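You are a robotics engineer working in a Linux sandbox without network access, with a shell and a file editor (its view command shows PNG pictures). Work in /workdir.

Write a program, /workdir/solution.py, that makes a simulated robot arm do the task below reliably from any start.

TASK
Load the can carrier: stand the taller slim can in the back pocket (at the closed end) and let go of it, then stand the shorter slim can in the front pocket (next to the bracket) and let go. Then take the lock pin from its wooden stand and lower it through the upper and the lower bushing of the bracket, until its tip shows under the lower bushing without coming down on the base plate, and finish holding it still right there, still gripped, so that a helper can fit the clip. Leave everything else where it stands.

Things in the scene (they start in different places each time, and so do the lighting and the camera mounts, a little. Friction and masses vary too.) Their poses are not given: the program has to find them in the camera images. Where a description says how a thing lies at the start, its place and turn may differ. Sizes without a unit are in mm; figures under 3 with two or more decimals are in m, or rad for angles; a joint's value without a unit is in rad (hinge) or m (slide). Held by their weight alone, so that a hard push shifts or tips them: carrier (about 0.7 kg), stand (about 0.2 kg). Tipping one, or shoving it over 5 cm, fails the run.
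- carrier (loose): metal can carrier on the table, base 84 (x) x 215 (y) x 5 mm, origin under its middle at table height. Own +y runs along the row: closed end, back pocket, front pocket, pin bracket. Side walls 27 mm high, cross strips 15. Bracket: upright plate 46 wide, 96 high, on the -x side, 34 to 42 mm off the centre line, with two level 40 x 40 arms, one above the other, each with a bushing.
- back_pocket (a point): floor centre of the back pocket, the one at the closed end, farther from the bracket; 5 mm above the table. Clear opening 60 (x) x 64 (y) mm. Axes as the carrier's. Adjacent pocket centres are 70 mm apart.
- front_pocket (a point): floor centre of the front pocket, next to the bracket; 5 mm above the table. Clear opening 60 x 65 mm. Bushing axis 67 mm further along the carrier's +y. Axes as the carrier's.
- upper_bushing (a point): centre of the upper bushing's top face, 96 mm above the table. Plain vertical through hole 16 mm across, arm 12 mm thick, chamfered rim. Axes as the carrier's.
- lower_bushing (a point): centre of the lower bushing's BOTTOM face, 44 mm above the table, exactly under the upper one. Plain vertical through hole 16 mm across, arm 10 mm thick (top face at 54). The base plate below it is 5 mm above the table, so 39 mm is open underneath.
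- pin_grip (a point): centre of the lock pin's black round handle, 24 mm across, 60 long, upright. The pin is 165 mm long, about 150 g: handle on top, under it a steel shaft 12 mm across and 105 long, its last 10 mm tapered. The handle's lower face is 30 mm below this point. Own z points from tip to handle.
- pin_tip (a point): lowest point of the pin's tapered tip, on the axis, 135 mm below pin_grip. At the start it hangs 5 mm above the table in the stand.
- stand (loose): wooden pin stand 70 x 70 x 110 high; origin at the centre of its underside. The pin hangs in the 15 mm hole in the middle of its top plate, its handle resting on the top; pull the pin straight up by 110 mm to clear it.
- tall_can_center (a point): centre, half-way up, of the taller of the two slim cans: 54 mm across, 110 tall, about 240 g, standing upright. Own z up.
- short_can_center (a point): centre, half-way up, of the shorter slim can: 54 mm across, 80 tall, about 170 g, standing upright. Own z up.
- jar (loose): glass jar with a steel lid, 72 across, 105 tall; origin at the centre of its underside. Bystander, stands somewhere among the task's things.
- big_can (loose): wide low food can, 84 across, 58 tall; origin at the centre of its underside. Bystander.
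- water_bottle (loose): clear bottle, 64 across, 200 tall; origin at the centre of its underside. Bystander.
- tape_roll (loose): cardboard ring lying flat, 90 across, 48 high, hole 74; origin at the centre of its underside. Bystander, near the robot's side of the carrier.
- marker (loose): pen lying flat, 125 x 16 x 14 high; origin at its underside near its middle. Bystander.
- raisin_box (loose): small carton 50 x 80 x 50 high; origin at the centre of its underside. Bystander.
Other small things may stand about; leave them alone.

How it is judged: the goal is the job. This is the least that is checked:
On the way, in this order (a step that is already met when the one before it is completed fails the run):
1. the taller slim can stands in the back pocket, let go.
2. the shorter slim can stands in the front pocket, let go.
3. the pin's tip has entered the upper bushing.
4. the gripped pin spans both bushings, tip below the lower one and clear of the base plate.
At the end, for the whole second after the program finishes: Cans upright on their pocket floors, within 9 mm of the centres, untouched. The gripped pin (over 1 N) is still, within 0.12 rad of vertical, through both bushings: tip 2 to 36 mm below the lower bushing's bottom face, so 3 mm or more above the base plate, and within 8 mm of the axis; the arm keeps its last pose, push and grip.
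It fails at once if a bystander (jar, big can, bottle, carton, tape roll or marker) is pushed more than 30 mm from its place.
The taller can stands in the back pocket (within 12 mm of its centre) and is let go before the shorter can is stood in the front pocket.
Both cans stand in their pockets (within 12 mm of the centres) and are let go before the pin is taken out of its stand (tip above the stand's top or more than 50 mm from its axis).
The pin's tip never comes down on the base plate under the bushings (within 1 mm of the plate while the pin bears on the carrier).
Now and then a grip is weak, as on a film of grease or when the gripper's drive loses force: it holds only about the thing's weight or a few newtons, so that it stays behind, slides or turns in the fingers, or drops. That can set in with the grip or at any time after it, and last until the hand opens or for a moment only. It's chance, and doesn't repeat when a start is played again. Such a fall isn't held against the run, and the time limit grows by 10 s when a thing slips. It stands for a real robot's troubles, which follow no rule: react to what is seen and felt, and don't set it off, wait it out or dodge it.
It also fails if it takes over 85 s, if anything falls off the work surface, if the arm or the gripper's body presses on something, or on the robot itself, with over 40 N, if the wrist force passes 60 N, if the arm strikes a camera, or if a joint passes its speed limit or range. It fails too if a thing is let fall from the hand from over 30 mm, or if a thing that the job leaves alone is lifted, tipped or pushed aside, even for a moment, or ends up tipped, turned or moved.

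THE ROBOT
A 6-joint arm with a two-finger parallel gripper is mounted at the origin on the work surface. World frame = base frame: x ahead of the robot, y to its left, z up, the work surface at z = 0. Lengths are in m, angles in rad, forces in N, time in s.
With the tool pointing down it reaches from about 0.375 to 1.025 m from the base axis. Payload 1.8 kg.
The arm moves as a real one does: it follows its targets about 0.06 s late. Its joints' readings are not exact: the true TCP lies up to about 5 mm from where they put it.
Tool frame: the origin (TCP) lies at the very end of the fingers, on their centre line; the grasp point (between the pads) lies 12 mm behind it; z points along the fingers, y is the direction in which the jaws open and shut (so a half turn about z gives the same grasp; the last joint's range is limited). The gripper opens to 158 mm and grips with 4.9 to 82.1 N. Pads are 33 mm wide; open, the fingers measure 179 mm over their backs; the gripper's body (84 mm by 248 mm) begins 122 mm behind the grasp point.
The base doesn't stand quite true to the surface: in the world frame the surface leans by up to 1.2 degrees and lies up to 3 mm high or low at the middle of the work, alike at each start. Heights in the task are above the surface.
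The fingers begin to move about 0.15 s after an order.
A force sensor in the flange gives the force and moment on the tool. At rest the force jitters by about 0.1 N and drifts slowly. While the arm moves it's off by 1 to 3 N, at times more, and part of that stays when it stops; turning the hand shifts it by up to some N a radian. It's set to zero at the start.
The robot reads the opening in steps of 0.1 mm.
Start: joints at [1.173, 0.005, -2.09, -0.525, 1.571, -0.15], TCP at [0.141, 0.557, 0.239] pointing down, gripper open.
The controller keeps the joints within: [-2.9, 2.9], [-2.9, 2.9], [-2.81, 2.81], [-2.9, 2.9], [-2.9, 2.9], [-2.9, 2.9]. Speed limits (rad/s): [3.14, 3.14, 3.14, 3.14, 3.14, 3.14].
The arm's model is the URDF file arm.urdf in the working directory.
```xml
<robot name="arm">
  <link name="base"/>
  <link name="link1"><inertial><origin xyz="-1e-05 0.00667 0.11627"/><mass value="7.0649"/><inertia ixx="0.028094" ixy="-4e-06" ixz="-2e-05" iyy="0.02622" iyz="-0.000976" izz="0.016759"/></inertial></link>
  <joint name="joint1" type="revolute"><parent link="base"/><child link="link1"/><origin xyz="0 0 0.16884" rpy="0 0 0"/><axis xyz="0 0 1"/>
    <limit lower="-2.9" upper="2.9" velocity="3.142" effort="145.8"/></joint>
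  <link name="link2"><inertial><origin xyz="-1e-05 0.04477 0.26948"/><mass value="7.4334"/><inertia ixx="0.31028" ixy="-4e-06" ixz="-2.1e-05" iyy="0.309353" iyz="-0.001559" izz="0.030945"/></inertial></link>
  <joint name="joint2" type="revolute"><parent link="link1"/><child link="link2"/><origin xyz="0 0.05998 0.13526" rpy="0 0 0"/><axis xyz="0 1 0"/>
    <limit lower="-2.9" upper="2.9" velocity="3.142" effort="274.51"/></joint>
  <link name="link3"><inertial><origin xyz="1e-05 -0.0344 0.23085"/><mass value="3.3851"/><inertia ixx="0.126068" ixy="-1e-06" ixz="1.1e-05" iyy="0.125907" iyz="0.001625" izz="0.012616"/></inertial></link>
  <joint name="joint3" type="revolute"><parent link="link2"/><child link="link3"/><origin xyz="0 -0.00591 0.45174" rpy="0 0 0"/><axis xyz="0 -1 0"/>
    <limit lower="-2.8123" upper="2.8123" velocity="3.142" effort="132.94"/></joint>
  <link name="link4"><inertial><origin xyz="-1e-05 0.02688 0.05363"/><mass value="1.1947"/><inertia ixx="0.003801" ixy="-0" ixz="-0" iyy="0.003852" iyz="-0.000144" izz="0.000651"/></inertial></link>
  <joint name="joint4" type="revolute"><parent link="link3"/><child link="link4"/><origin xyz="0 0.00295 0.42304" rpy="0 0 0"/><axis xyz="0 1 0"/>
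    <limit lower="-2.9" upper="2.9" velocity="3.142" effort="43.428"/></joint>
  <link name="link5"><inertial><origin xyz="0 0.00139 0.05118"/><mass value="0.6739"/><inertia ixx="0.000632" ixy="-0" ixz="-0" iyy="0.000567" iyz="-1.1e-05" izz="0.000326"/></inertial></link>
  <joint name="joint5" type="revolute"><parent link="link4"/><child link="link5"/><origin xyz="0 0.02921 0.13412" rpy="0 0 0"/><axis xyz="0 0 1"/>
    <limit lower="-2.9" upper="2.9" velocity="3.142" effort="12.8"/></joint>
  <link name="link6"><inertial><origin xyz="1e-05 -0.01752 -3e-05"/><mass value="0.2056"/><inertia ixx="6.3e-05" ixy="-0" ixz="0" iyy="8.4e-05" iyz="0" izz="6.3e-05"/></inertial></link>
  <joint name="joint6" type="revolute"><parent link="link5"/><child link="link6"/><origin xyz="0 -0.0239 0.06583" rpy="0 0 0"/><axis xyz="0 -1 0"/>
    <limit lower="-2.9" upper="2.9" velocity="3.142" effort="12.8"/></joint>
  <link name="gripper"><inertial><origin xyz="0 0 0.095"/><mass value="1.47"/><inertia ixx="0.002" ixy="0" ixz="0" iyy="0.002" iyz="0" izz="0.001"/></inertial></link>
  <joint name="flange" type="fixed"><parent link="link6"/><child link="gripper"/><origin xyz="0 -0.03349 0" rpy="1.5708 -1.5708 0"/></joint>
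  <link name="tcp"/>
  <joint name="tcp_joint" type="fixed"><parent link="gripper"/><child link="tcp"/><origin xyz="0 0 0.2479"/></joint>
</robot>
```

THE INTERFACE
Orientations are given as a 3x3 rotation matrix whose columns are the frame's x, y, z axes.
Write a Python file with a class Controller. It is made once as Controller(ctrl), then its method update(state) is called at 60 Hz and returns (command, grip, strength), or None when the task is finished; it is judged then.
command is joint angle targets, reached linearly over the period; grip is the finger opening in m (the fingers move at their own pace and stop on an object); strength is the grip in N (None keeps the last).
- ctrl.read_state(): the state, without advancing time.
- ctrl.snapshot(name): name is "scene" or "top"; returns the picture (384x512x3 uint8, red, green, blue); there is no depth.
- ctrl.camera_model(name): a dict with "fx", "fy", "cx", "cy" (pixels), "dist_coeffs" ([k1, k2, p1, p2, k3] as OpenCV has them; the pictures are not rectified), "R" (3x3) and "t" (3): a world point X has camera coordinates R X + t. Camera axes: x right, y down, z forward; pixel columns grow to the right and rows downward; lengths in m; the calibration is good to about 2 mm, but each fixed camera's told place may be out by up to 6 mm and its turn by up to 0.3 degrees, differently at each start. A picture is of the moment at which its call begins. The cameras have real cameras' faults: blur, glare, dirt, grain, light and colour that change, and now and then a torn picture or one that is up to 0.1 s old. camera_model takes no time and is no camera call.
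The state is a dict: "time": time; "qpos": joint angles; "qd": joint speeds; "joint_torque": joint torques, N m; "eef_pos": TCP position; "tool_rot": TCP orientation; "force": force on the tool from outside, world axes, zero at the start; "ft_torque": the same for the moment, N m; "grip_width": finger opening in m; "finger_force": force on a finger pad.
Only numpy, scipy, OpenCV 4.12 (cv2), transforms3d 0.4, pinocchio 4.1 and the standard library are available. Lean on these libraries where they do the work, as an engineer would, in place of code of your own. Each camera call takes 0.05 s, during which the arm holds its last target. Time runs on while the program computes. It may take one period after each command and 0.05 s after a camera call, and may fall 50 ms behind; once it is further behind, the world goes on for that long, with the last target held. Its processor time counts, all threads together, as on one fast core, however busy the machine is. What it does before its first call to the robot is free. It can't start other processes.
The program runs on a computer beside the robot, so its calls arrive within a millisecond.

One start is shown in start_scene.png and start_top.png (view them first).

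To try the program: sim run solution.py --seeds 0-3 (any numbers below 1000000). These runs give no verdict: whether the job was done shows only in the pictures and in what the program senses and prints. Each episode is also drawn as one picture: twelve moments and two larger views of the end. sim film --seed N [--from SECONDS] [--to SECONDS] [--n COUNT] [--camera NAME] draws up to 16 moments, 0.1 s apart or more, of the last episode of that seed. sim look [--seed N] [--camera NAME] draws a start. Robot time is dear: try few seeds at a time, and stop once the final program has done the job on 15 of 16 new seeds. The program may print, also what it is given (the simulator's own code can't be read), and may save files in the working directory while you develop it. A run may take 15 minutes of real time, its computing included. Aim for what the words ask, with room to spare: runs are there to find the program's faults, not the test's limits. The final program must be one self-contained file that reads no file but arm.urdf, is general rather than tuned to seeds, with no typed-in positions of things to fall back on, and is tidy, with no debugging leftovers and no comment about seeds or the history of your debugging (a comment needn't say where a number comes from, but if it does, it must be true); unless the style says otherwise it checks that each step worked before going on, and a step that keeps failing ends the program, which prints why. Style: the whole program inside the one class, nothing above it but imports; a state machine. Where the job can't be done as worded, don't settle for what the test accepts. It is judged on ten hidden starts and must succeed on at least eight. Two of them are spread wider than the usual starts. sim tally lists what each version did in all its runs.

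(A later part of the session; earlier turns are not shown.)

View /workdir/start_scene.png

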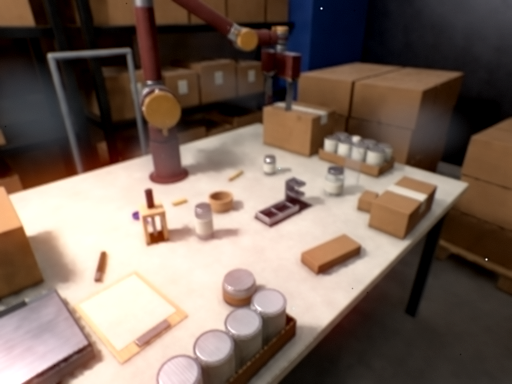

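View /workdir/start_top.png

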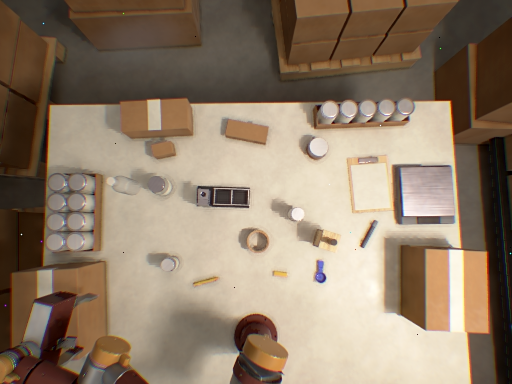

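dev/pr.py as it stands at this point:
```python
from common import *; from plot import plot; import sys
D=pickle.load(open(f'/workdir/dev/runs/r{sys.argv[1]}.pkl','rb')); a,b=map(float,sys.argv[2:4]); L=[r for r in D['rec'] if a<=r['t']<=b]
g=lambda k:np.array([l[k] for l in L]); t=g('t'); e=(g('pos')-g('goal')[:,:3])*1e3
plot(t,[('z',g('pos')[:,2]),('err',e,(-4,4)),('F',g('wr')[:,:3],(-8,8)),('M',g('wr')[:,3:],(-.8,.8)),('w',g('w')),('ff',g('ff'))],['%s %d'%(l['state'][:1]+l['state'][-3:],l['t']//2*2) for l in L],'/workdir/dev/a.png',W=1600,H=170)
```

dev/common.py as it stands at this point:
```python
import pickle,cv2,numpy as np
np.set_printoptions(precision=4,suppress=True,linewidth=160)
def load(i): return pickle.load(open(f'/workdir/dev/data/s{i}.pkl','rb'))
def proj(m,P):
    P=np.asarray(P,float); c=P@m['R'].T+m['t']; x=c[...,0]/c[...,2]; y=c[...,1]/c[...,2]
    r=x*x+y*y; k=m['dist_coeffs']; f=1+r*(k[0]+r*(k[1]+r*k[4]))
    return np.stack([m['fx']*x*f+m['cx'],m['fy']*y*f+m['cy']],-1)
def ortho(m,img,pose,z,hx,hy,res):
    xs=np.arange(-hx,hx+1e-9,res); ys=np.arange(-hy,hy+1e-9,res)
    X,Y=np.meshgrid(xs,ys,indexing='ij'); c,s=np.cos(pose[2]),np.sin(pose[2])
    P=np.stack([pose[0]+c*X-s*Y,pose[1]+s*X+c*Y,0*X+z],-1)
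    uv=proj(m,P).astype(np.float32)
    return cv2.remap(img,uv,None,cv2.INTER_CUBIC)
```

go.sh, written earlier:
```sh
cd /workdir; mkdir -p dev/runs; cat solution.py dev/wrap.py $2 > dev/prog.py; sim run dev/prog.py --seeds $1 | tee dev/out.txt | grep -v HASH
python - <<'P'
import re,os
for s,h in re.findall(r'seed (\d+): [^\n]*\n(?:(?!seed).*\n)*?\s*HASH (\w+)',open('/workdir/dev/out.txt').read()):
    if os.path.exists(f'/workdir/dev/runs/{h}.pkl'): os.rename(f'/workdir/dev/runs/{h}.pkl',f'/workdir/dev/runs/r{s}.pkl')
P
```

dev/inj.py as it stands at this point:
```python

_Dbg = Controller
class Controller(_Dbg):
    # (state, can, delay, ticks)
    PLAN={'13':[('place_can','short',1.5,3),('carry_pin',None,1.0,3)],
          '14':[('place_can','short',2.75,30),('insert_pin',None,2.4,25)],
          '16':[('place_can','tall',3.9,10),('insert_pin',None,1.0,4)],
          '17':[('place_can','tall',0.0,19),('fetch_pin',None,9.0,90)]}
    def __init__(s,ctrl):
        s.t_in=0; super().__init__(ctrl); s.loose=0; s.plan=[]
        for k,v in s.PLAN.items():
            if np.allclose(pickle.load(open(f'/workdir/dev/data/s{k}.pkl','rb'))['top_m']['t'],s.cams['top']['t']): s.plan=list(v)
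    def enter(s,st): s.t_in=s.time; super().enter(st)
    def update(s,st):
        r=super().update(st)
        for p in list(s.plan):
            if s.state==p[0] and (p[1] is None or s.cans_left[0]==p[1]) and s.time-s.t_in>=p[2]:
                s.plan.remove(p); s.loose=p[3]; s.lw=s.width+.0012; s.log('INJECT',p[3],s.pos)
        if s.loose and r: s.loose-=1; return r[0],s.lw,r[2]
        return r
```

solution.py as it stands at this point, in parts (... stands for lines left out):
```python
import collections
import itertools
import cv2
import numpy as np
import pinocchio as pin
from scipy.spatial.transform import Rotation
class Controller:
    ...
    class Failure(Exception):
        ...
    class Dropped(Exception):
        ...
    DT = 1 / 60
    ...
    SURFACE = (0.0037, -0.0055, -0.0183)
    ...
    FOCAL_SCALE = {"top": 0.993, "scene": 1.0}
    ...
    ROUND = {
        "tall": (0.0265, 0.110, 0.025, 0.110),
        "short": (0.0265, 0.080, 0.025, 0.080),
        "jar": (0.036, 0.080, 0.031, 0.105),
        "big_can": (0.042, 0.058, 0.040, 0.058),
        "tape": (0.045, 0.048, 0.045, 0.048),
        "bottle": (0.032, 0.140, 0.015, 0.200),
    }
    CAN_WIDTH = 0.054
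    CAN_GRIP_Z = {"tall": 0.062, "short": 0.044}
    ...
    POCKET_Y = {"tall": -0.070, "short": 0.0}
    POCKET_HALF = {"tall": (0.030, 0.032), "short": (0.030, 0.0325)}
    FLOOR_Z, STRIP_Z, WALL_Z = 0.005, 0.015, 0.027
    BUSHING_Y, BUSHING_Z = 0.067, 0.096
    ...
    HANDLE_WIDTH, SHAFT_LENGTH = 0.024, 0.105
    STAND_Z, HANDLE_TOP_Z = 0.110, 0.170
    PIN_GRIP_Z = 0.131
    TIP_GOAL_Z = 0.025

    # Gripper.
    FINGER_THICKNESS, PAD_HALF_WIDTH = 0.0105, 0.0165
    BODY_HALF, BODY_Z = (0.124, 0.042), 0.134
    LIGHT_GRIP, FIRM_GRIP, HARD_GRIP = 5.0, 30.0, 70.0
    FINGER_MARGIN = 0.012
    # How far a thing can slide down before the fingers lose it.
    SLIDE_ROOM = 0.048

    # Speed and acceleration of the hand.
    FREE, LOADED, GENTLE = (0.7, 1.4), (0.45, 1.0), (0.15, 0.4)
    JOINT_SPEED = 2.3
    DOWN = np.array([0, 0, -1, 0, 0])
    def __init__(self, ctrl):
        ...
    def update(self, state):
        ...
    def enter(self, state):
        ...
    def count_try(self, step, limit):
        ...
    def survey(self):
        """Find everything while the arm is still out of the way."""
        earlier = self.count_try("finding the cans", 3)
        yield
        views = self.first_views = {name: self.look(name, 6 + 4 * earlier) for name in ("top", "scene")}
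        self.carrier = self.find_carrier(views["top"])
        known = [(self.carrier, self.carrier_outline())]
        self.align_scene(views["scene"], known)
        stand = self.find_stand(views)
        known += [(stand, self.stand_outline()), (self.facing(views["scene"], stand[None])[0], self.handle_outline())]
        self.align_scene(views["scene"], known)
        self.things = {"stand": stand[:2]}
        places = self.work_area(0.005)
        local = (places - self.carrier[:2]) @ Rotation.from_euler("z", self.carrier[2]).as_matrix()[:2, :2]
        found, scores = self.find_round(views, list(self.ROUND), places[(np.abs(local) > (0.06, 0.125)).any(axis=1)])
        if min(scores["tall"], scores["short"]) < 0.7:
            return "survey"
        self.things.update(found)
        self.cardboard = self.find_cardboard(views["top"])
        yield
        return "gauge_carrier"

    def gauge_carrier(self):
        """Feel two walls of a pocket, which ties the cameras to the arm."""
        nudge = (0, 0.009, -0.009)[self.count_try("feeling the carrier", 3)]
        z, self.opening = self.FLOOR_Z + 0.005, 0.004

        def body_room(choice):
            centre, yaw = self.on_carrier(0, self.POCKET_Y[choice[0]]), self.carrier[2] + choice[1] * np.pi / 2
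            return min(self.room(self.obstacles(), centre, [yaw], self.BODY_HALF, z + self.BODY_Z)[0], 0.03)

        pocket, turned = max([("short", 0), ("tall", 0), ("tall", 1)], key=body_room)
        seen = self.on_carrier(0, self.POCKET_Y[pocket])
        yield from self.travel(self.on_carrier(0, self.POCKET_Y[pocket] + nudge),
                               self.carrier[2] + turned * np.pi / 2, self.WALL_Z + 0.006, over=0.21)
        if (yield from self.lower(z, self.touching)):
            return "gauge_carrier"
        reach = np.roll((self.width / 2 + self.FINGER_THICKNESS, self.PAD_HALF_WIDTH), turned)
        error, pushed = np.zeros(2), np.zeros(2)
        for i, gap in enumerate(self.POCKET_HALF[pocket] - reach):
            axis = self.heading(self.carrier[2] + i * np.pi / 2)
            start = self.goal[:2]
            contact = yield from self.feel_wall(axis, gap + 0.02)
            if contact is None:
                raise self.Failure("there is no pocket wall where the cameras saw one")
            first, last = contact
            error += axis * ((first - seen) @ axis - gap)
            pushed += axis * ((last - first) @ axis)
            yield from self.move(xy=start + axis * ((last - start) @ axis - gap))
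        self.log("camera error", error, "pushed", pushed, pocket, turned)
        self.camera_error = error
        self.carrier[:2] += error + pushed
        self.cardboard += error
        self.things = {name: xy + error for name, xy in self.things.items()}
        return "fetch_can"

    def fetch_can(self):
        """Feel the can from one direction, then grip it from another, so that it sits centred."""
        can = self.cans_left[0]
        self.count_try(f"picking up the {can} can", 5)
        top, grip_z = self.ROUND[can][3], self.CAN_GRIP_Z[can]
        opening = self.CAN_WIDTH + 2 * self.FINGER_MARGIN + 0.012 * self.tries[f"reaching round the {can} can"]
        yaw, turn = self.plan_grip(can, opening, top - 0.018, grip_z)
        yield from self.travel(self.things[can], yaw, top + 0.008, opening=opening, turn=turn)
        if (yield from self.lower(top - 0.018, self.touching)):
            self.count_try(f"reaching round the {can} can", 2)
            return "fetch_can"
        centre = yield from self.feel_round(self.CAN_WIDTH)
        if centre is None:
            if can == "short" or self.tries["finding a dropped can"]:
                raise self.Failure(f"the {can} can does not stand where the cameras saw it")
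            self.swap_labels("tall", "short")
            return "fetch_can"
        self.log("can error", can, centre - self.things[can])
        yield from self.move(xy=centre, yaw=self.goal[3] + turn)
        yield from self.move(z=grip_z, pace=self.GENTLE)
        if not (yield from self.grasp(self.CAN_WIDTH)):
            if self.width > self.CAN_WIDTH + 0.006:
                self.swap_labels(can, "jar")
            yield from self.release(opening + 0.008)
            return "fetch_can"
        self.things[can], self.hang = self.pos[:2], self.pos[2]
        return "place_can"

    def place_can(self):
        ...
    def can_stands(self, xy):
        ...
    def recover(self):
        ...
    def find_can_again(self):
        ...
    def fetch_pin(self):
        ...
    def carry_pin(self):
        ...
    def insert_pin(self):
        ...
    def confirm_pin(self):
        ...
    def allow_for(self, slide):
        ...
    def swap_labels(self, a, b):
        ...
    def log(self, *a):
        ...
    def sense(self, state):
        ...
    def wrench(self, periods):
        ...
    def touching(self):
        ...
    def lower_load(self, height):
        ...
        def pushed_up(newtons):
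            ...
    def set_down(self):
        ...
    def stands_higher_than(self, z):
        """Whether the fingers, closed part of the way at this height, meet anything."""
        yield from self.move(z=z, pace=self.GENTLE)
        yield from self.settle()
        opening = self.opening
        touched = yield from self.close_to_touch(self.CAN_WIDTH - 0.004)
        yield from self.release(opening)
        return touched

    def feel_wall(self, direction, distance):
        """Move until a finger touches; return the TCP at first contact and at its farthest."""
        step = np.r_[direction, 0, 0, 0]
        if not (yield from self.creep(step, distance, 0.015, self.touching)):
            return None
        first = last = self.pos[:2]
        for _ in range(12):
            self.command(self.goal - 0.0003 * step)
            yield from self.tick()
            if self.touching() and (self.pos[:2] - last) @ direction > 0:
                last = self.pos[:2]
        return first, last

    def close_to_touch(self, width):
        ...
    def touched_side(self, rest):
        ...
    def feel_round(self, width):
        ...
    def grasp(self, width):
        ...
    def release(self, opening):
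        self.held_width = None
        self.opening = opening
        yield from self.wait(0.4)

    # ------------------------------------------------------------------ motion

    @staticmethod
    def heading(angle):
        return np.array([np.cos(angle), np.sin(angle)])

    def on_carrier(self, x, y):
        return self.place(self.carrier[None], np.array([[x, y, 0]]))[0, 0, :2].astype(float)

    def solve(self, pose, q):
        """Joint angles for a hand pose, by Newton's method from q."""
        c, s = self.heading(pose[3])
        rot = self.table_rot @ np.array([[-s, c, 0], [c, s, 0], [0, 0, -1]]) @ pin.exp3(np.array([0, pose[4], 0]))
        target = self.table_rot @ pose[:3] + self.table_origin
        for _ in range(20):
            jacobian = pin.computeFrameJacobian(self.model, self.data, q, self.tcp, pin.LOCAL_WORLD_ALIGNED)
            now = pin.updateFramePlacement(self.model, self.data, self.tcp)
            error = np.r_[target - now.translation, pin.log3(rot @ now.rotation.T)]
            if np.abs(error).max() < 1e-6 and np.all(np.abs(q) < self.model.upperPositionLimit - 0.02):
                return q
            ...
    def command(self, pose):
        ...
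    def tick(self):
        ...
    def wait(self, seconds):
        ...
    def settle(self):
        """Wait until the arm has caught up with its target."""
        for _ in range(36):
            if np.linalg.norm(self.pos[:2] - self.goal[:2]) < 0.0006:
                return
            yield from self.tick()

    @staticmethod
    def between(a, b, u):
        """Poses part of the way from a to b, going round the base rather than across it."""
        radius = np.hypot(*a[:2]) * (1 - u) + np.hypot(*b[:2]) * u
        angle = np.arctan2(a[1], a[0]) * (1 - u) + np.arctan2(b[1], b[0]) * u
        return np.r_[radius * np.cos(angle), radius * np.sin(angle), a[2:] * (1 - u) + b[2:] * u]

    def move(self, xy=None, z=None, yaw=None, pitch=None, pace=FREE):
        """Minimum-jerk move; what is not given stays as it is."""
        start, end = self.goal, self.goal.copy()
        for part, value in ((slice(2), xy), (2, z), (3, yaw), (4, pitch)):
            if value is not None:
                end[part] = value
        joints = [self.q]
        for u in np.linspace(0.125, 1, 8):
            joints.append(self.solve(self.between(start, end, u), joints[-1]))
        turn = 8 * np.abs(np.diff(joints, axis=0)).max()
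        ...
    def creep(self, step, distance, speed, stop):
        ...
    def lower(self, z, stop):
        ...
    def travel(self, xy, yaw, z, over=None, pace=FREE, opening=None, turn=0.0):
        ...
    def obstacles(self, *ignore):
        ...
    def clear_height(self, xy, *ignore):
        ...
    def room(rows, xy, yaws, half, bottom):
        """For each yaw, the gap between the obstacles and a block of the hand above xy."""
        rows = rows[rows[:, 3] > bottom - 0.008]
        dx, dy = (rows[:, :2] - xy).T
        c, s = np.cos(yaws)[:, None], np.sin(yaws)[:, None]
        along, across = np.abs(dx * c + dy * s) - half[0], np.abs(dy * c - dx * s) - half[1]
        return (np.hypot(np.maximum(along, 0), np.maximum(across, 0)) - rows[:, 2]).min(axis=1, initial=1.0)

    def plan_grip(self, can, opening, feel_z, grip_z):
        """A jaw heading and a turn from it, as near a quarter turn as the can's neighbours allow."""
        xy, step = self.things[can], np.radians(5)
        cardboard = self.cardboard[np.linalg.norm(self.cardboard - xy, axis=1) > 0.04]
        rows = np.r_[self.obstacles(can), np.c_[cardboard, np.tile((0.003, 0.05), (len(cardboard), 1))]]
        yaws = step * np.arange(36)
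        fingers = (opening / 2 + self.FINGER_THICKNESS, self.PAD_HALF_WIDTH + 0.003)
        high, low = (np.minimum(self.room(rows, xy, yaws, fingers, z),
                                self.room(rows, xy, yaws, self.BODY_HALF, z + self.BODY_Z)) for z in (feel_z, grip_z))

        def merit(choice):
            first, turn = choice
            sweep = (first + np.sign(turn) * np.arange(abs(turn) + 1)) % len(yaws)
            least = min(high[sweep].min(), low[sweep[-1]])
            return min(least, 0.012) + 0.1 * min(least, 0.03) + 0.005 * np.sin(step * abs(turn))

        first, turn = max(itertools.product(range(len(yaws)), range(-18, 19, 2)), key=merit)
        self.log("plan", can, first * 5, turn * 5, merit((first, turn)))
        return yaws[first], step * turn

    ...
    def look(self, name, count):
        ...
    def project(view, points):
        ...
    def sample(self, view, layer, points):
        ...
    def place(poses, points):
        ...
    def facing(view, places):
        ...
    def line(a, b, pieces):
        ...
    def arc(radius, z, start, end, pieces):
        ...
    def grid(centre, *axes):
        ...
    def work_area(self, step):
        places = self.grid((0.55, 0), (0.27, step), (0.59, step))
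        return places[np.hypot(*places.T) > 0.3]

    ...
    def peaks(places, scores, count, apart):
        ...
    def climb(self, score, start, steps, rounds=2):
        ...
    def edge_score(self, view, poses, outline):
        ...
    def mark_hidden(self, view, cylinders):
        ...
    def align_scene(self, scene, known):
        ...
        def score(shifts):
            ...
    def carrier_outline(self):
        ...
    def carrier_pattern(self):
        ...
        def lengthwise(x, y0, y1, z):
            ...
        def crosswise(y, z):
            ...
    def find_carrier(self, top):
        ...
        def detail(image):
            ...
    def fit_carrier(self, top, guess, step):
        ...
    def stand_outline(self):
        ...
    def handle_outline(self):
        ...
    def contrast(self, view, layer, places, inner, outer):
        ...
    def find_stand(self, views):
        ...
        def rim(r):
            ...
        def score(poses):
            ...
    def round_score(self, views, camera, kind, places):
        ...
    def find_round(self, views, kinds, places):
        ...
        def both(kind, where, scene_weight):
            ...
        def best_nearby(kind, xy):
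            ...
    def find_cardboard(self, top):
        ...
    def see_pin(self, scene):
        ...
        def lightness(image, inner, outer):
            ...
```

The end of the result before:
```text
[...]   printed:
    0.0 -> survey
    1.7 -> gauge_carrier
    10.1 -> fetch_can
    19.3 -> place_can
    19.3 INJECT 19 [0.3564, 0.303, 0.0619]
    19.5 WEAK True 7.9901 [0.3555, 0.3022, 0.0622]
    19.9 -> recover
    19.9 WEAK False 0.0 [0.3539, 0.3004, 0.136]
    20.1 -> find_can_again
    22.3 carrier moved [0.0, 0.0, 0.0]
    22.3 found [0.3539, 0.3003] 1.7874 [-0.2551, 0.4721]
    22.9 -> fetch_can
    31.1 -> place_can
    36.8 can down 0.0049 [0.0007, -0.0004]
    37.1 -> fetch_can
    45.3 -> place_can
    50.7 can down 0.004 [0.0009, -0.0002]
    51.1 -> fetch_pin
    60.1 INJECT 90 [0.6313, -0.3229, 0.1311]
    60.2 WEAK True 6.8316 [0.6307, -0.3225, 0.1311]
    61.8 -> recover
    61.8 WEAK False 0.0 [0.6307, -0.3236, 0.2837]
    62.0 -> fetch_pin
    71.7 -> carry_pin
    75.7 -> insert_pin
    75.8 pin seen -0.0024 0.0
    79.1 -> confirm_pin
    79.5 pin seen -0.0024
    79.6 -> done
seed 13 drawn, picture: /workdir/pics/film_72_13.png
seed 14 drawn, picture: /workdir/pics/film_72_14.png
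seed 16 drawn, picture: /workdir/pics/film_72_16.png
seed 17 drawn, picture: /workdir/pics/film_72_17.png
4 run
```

```bash
cd /workdir; python -c "
import cv2,numpy as np
T=[cv2.resize(cv2.imread(f'pics/film_72_{s}.png')[780:1020,800:1000],None,fx=2.3,fy=2.3,interpolation=cv2.INTER_CUBIC) for s in (13,14,16,17)]
cv2.imwrite('dev/b.png',np.hstack(T))"; cd dev; python pr.py 13 17 29
```

View /workdir/dev/b.png

View /workdir/dev/a.png

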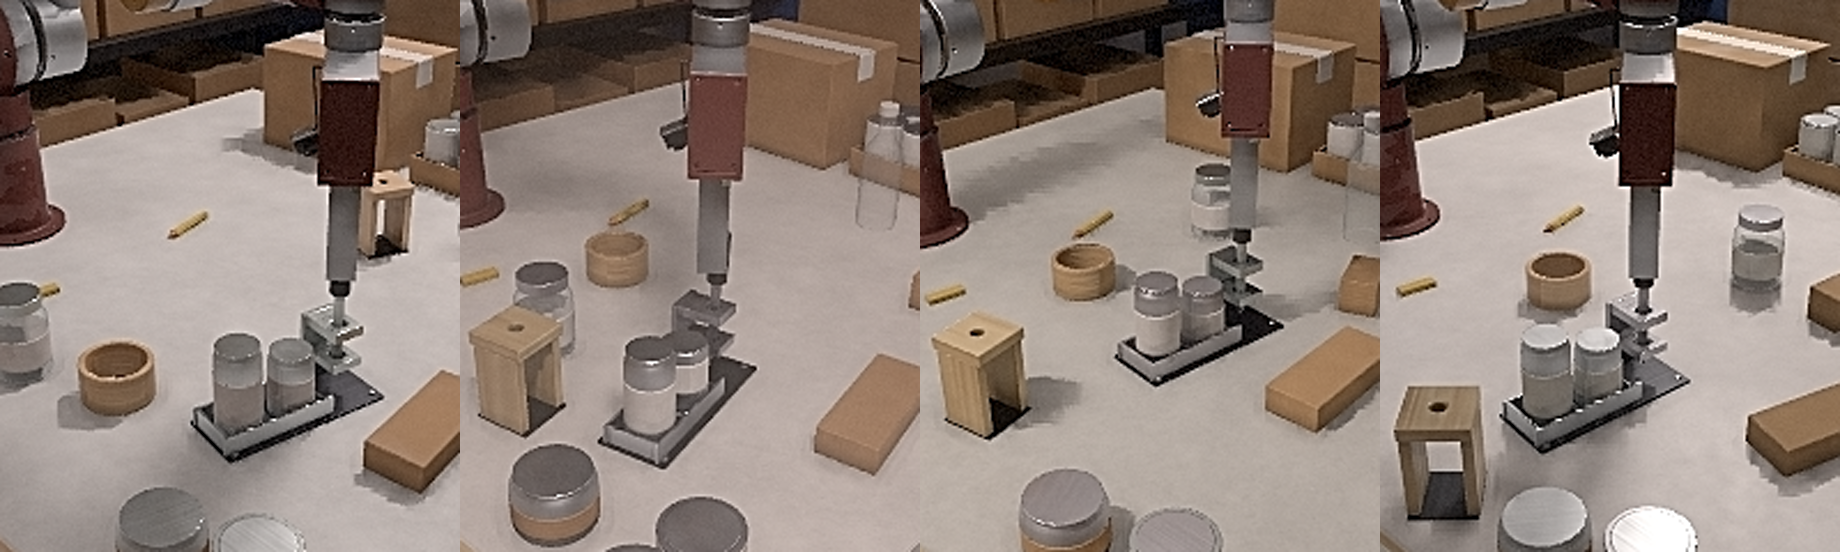

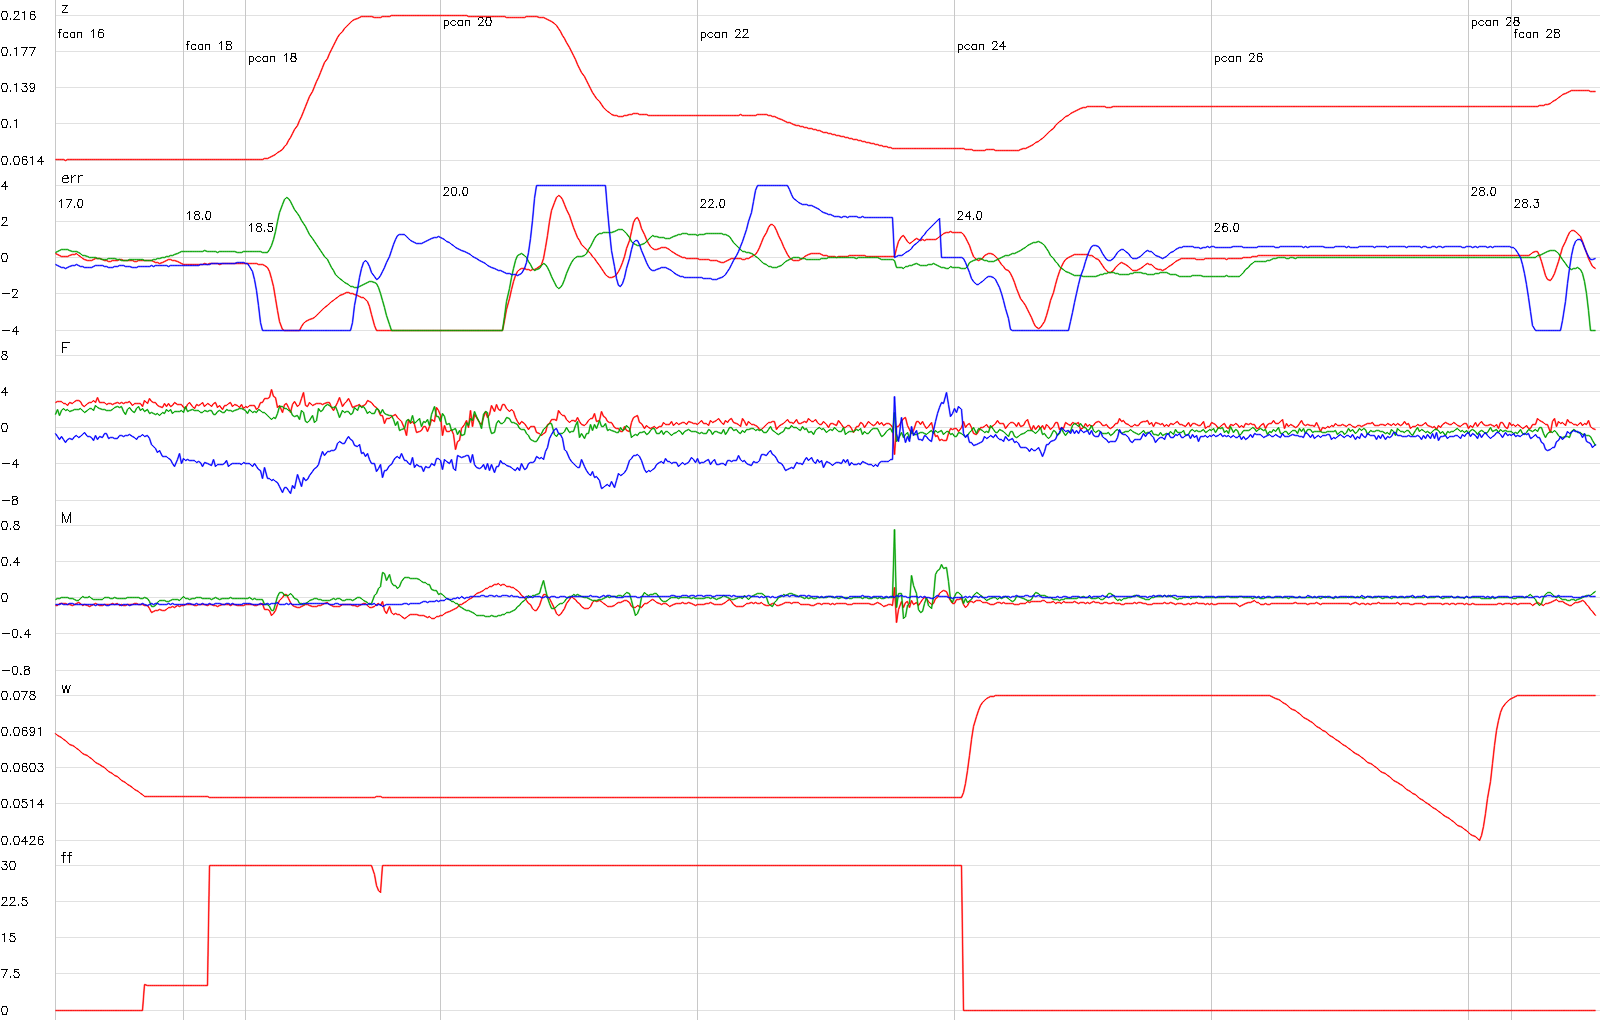

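```bash
cd /workdir; python - <<'E'
s=open('solution.py').read()
def between(a,b,new):
    global s
    i=s.index(a); j=s.index(b,i); s=s[:i]+new+s[j:]
def rep(a,b):
    global s
    assert s.count(a)==1,(a,s.count(a)); s=s.replace(a,b)
rep("    BODY_HALF, BODY_Z = (0.124, 0.042), 0.134\n","    # Its body and the fitting on its side: half sizes along and across the jaws, height above the TCP.\n    BODY_BLOCKS = ((0.124, 0.042, 0.134), (0.035, 0.070, 0.134))\n")
between("    @staticmethod\n    def room(","    def plan_grip",'''    @staticmethod
    def room(rows, xy, z, yaws, blocks):
        """For each yaw, the least gap between the obstacles and blocks of the hand at xy, z."""
        dx, dy = (rows[:, :2] - xy).T
        c, s = np.cos(yaws)[:, None], np.sin(yaws)[:, None]
        along, across = np.abs(dx * c + dy * s), np.abs(dy * c - dx * s)
        gaps = [np.where(rows[:, 3] > z + above - 0.008,
                         np.hypot(np.maximum(along - length, 0), np.maximum(across - width, 0)) - rows[:, 2], 1.0)
                for length, width, above in blocks]
        return np.min(gaps, axis=(0, 2))

''')
between("        fingers = (opening / 2","        def merit",'''        hand = ((opening / 2 + self.FINGER_THICKNESS, self.PAD_HALF_WIDTH + 0.003, 0), *self.BODY_BLOCKS)
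        high, low = (self.room(rows, xy, z, yaws, hand) for z in (feel_z, grip_z))

''')
rep("self.room(self.obstacles(), centre, [yaw], self.BODY_HALF, z + self.BODY_Z)[0]","self.room(self.obstacles(), centre, z, [yaw], self.BODY_BLOCKS)[0]")
rep("over=0.21)","over=self.home[2])")
rep('''        yield from self.move(z=grip_z, pace=self.GENTLE)
        if not (yield from self.grasp(self.CAN_WIDTH)):
''','''        if (yield from self.lower(grip_z, self.touching)) or not (yield from self.grasp(self.CAN_WIDTH)):
''')
between("        yield from self.move(z=z, pace=self.GENTLE)\n        yield from self.settle()","    def feel_wall",'''        yield from self.move(z=z, pace=self.LOADED)
        opening = self.opening
        self.opening, self.strength = self.CAN_WIDTH - 0.008, self.LIGHT_GRIP
        yield from self.wait(0.5)
        touched = self.touching()
        yield from self.release(opening)
        return touched

''')
rep("self.grid((0.55, 0), (0.27, step), (0.59, step))","self.grid((0.56, 0), (0.28, step), (0.59, step))")
open('solution.py','w').write(s)
E
cd dev; cat > off.py <<'E'
from common import *; import sys,os; sys.path.insert(0,'/workdir'); os.chdir('/workdir')
from solution import Controller
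from multiprocessing import Pool
old=pickle.load(open('dev/res.pkl','rb'))
def run(i):
    d=load(i); c=Controller(None)
    class C:
        it={n:iter(d[n]*9) for n in('top','scene')}
        def camera_model(s,n): return d[n+'_m']
        def snapshot(s,n): return next(s.it[n])
    c.ctrl=C(); o=c.find_round; out={}
    def fr(*a): r=o(*a); out.update(r[1]); return r
    c.find_round=fr; c.log=lambda *a: out.update({a[0]:a[1:]})
    for _ in c.survey(): pass
    P=[]
    for k in ('tall','short'):
        c.plan_grip(k,.078,c.ROUND[k][3]-.018,c.CAN_GRIP_Z[k]); P.append('%d/%.4f'%out['plan'][2:])
    rm=[c.room(c.obstacles(),c.on_carrier(0,y),.01,[c.carrier[2]+t],c.BODY_BLOCKS)[0] for y,t in((0,0),(-.07,0),(-.07,1.57))]
    return i,[k for k in ('tall','short','jar') if np.linalg.norm(old[i][k]-c.things[k])>.008],'M %.2f'%out['margin'],'cans %.2f'%min(out['tall'],out['short']),'bottle',c.things['bottle'].round(2),'%.2f'%out['bottle'],*P,np.round(rm,2),len(c.cardboard)
with Pool(4) as p:
    for r in p.map(run,range(48)): print(*r)
E
OMP_NUM_THREADS=1 OPENBLAS_NUM_THREADS=1 python off.py
cat > inj2.py <<'E'

_Dbg = Controller
class Controller(_Dbg):
    def __init__(s,ctrl):
        s.which=None; s.bend=0; super().__init__(ctrl)
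        for k in (18,19,20):
            if np.allclose(pickle.load(open(f'/workdir/dev/data/s{k}.pkl','rb'))['top_m']['t'],s.cams['top']['t']): s.which=k
    def solve(s,pose,q): return super().solve(pose+np.array([0,0,0,0,s.bend]),q)
    def enter(s,st):
        if st=='fetch_can' and s.state=='gauge_carrier':
            if s.which==18: s.swap_labels('tall','short'); s.tries.clear()
            if s.which==19: s.carrier[:2]+=s.heading(s.carrier[2]+np.pi/2)*.0075
            if s.which==20: s.swap_labels('tall','jar'); s.tries.clear()
        super().enter(st)
    def update(s,st):
        if s.which==18 and s.state=='carry_pin': s.bend=min(s.bend+.001,.09)
        return super().update(st)
E
bash go.sh 18-20 dev/inj2.py 2>&1 | grep -v -e feel -e margin -e held -e plan
```

```text
0 [] M 0.38 cans 1.76 bottle [0.63 0.53] 1.35 -90/0.0200 -90/0.0200 [0.21 0.15 0.16] 588
1 [] M 0.34 cans 1.17 bottle [0.64 0.52] 1.28 -90/0.0200 -90/0.0200 [0.23 0.18 0.22] 612
2 [] M 0.92 cans 1.60 bottle [0.54 0.51] 1.60 60/0.0192 -90/0.0200 [0.32 0.39 0.34] 613
3 [] M 0.22 cans 1.12 bottle [0.59 0.46] 1.49 -90/0.0200 -90/0.0200 [0.15 0.22 0.17] 678
4 [] M 0.44 cans 1.33 bottle [0.55 0.48] 1.39 -90/0.0200 -90/0.0200 [0.08 0.14 0.14] 793
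5 [] M 0.81 cans 1.57 bottle [0.51 0.49] 1.28 -90/0.0200 -90/0.0200 [0.24 0.17 0.14] 581
6 [] M 0.69 cans 1.38 bottle [0.6  0.51] 1.49 -90/0.0200 -90/0.0200 [0.36 0.43 0.39] 682
7 [] M 0.56 cans 1.46 bottle [0.59 0.49] 1.41 70/0.0196 -90/0.0200 [0.3  0.37 0.32] 770
8 [] M 0.78 cans 1.67 bottle [0.55 0.48] 1.10 -90/0.0200 -90/0.0200 [0.21 0.28 0.23] 707
9 [] M 0.34 cans 1.16 bottle [0.59 0.46] 0.95 -90/0.0200 -90/0.0200 [0.17 0.24 0.18] 546
10 [] M 0.53 cans 1.84 bottle [0.58 0.46] 1.40 70/0.0197 -70/0.0196 [0.31 0.37 0.32] 617
11 [] M 0.57 cans 1.35 bottle [0.58 0.51] 1.21 90/0.0200 -90/0.0200 [0.24 0.17 0.12] 450
12 [] M 0.69 cans 1.77 bottle [0.56 0.47] 0.98 -90/0.0200 -90/0.0200 [0.21 0.16 0.19] 682
13 [] M 0.71 cans 1.50 bottle [0.57 0.51] 1.52 60/0.0188 -90/0.0200 [0.35 0.42 0.38] 496
14 [] M 0.60 cans 1.46 bottle [0.5  0.48] 1.47 -90/0.0200 -90/0.0200 [0.05 0.01 0.06] 529
15 [] M 0.57 cans 1.40 bottle [0.6  0.51] 1.43 -90/0.0200 -90/0.0200 [0.33 0.38 0.37] 671
16 [] M 0.56 cans 1.44 bottle [0.56 0.46] 1.36 -90/0.0200 -90/0.0200 [0.21 0.14 0.08] 680
17 [] M 0.64 cans 1.72 bottle [0.62 0.48] 1.35 -90/0.0200 -90/0.0200 [0.14 0.07 0.01] 674
18 [] M 0.32 cans 1.20 bottle [0.6  0.44] 1.19 90/0.0143 80/0.0199 [0.18 0.25 0.19] 678
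19 [] M 1.01 cans 1.57 bottle [0.61 0.45] 1.25 -90/0.0200 90/0.0190 [0.16 0.17 0.21] 521
20 [] M 0.64 cans 1.29 bottle [0.51 0.44] 1.53 -90/0.0200 -90/0.0200 [0.2  0.13 0.07] 524
21 [] M 0.36 cans 1.27 bottle [0.59 0.53] 1.53 -90/0.0200 -90/0.0200 [0.15 0.08 0.02] 594
22 [] M 0.85 cans 1.17 bottle [0.62 0.5 ] 1.59 -90/0.0200 -90/0.0200 [0.33 0.4  0.35] 642
23 [] M 0.92 cans 1.81 bottle [0.63 0.48] 1.61 -60/0.0191 60/0.0193 [0.32 0.39 0.36] 508
24 [] M 0.11 cans 1.37 bottle [0.59 0.49] 1.54 -90/0.0200 -90/0.0200 [0.24 0.31 0.25] 739
25 [] M 0.37 cans 1.10 bottle [0.53 0.48] 1.21 -90/0.0200 -90/0.0200 [0.23 0.3  0.25] 561
26 [] M 0.48 cans 1.37 bottle [0.59 0.46] 1.20 -90/0.0200 -80/0.0199 [0.18 0.11 0.12] 691
27 [] M 0.31 cans 1.40 bottle [0.57 0.48] 1.49 -90/0.0200 60/0.0189 [0.15 0.21 0.16] 690
28 [] M 0.51 cans 1.45 bottle [0.58 0.52] 1.31 -90/0.0200 -90/0.0200 [0.28 0.26 0.2 ] 526
29 [] M 0.86 cans 1.74 bottle [0.58 0.52] 1.60 -90/0.0200 80/0.0199 [0.15 0.22 0.16] 787
30 [] M 0.48 cans 1.52 bottle [0.59 0.5 ] 1.34 -90/0.0200 -90/0.0200 [0.12 0.18 0.13] 762
31 [] M 0.92 cans 1.66 bottle [0.57 0.46] 1.00 -90/0.0200 80/0.0198 [0.44 0.51 0.46] 604
32 [] M 0.40 cans 1.39 bottle [0.57 0.51] 1.43 -90/0.0200 -70/0.0182 [0.11 0.18 0.13] 567
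33 [] M 0.47 cans 1.48 bottle [0.64 0.52] 1.49 60/0.0189 -90/0.0200 [0.17 0.22 0.23] 633
34 ['tall'] M 0.46 cans 1.38 bottle [0.54 0.47] 1.40 -90/0.0200 -90/0.0200 [0.12 0.19 0.16] 728
35 [] M 0.45 cans 1.26 bottle [0.58 0.47] 1.42 -90/0.0200 -90/0.0200 [0.13 0.09 0.14] 689
36 [] M 0.57 cans 1.25 bottle [0.58 0.49] 1.53 -90/0.0200 -90/0.0200 [0.24 0.31 0.25] 561
37 [] M 0.97 cans 1.57 bottle [0.56 0.46] 1.36 -90/0.0200 70/0.0194 [0.19 0.26 0.23] 776
38 [] M 0.68 cans 1.33 bottle [0.56 0.49] 1.24 -90/0.0200 -90/0.0200 [0.3  0.37 0.31] 479
39 [] M 0.68 cans 1.46 bottle [0.61 0.48] 1.25 -90/0.0200 -90/0.0200 [0.19 0.26 0.24] 535
40 [] M 0.46 cans 1.46 bottle [0.55 0.5 ] 1.24 -90/0.0200 -90/0.0200 [0.21 0.27 0.24] 721
41 [] M 1.07 cans 1.93 bottle [0.58 0.5 ] 1.49 -90/0.0200 -70/0.0195 [0.3  0.37 0.31] 136
42 [] M 0.42 cans 1.33 bottle [0.63 0.48] 1.42 90/0.0200 -90/0.0200 [0.23 0.3  0.26] 507
43 [] M 0.72 cans 1.56 bottle [0.62 0.53] 1.43 -90/0.0200 90/0.0181 [0.19 0.14 0.18] 666
44 [] M 0.46 cans 1.42 bottle [0.63 0.49] 1.51 -90/0.0200 -90/0.0200 [0.22 0.29 0.24] 491
45 [] M 0.42 cans 1.46 bottle [0.61 0.46] 0.90 -90/0.0200 80/0.0198 [0.15 0.12 0.17] 618
46 [] M 0.38 cans 1.43 bottle [0.62 0.48] 1.16 -90/0.0200 -90/0.0200 [0.09 0.16 0.11] 675
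47 [] M 0.74 cans 1.67 bottle [0.58 0.45] 1.71 -90/0.0200 -90/0.0200 [0.21 0.14 0.13] 266
seed 18: ran (69.46 s, 1.41 s of it while the program computed)
  peaks (forces smoothed over 0.04 s; joint_speed as a share of its limit): {'wrist_N': 5.82, 'joint_speed': 0.73}
  printed:
    0.0 -> survey
    2.0 -> gauge_carrier
    9.9 camera error [0.0028, -0.0008] pushed [0.0004, -0.0001] short 0
    9.9 -> fetch_can
    15.5 -> fetch_can
    20.9 can error tall [0.0001, 0.0003]
    24.6 grasp 0.058 [-0.002, 0.0002]
    25.3 -> place_can
    31.0 can down 0.0047 [0.0008, 0.0001]
    31.4 -> fetch_can
    37.0 can error short [-0.0001, -0.0001]
    40.2 grasp 0.0554 [-0.0001, -0.0007]
    40.9 -> place_can
    46.2 can down 0.0047 [0.0008, 0.0001]
    46.6 -> fetch_pin
    52.7 pin error [-0.0002, 0.0005]
    55.3 grasp 0.0276 [-0.0011, 0.0014]
    58.0 -> carry_pin
    61.3 -> insert_pin
    61.4 pin seen 0.001 0.0848
    62.8 blocked 0.0953
    63.2 -> insert_pin
    63.4 pin seen 0.001 0.0848
    67.5 -> confirm_pin
    67.9 pin seen 0.001
    68.1 -> done
seed 19: ran (70.77 s, 1.3 s of it while the program computed)
  peaks (forces smoothed over 0.04 s; joint_speed as a share of its limit): {'wrist_N': 6.29, 'joint_speed': 0.73}
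  printed:
    0.0 -> survey
    1.9 -> gauge_carrier
    9.2 camera error [0.0003, -0.0035] pushed [0.0004, 0.0001] short 0
    9.2 -> fetch_can
    14.4 can error tall [-0.0013, 0.0]
    18.1 grasp 0.058 [0.0, -0.002]
    18.8 -> place_can
    24.7 can down 0.0131 [0.0005, -0.0008]
    26.9 -> fetch_can
    31.2 can error short [-0.0014, 0.0037]
    34.7 grasp 0.0547 [-0.0003, -0.0001]
    35.4 -> place_can
    40.0 can down 0.0049 [0.0008, -0.001]
    40.4 -> fetch_pin
    46.4 pin error [-0.0003, 0.0003]
    49.0 grasp 0.0257 [-0.0005, 0.0007]
    51.6 -> carry_pin
    55.1 -> insert_pin
    55.2 pin seen 0.001 -0.045
    56.6 blocked 0.0947
    57.1 -> insert_pin
    57.2 pin seen -0.0 -0.005
    58.7 blocked 0.095
    59.2 -> insert_pin
    59.3 pin seen -0.0 -0.015
    61.5 blocked 0.0954
    62.0 -> insert_pin
    62.1 pin seen -0.0 -0.01
    64.5 blocked 0.095
    65.0 -> insert_pin
    65.1 pin seen 0.001 -0.02
    68.8 -> confirm_pin
    69.2 pin seen 0.002
    69.4 -> done
seed 20: ran (67.56 s, 1.32 s of it while the program computed)
  peaks (forces smoothed over 0.04 s; joint_speed as a share of its limit): {'wrist_N': 6.37, 'joint_speed': 0.73}
  printed:
    0.0 -> survey
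    2.0 -> gauge_carrier
    10.3 camera error [0.0052, 0.0061] pushed [0.0004, 0.0003] short 0
    10.3 -> fetch_can
    15.9 can error tall [0.0042, 0.0003]
    18.1 -> fetch_can
    22.9 can error tall [0.0009, -0.0]
    26.6 grasp 0.0572 [-0.0, 0.0016]
    27.3 -> place_can
    32.4 can down 0.0049 [0.0009, -0.0006]
    32.8 -> fetch_can
    38.6 can error short [0.0017, 0.0002]
    42.3 grasp 0.0536 [-0.0, 0.0002]
    42.9 -> place_can
    47.7 can down 0.005 [0.0011, -0.0003]
    48.1 -> fetch_pin
    53.0 pin error [-0.0005, -0.0005]
    55.6 grasp 0.0265 [-0.0009, 0.0009]
    58.2 -> carry_pin
    62.3 -> insert_pin
    62.4 pin seen 0.001 -0.015
    65.7 -> confirm_pin
    66.1 pin seen 0.001
    66.3 -> done
seed 18 drawn, picture: /workdir/pics/film_75_18.png
seed 19 drawn, picture: /workdir/pics/film_75_19.png
seed 20 drawn, picture: /workdir/pics/film_75_20.png
3 run
```

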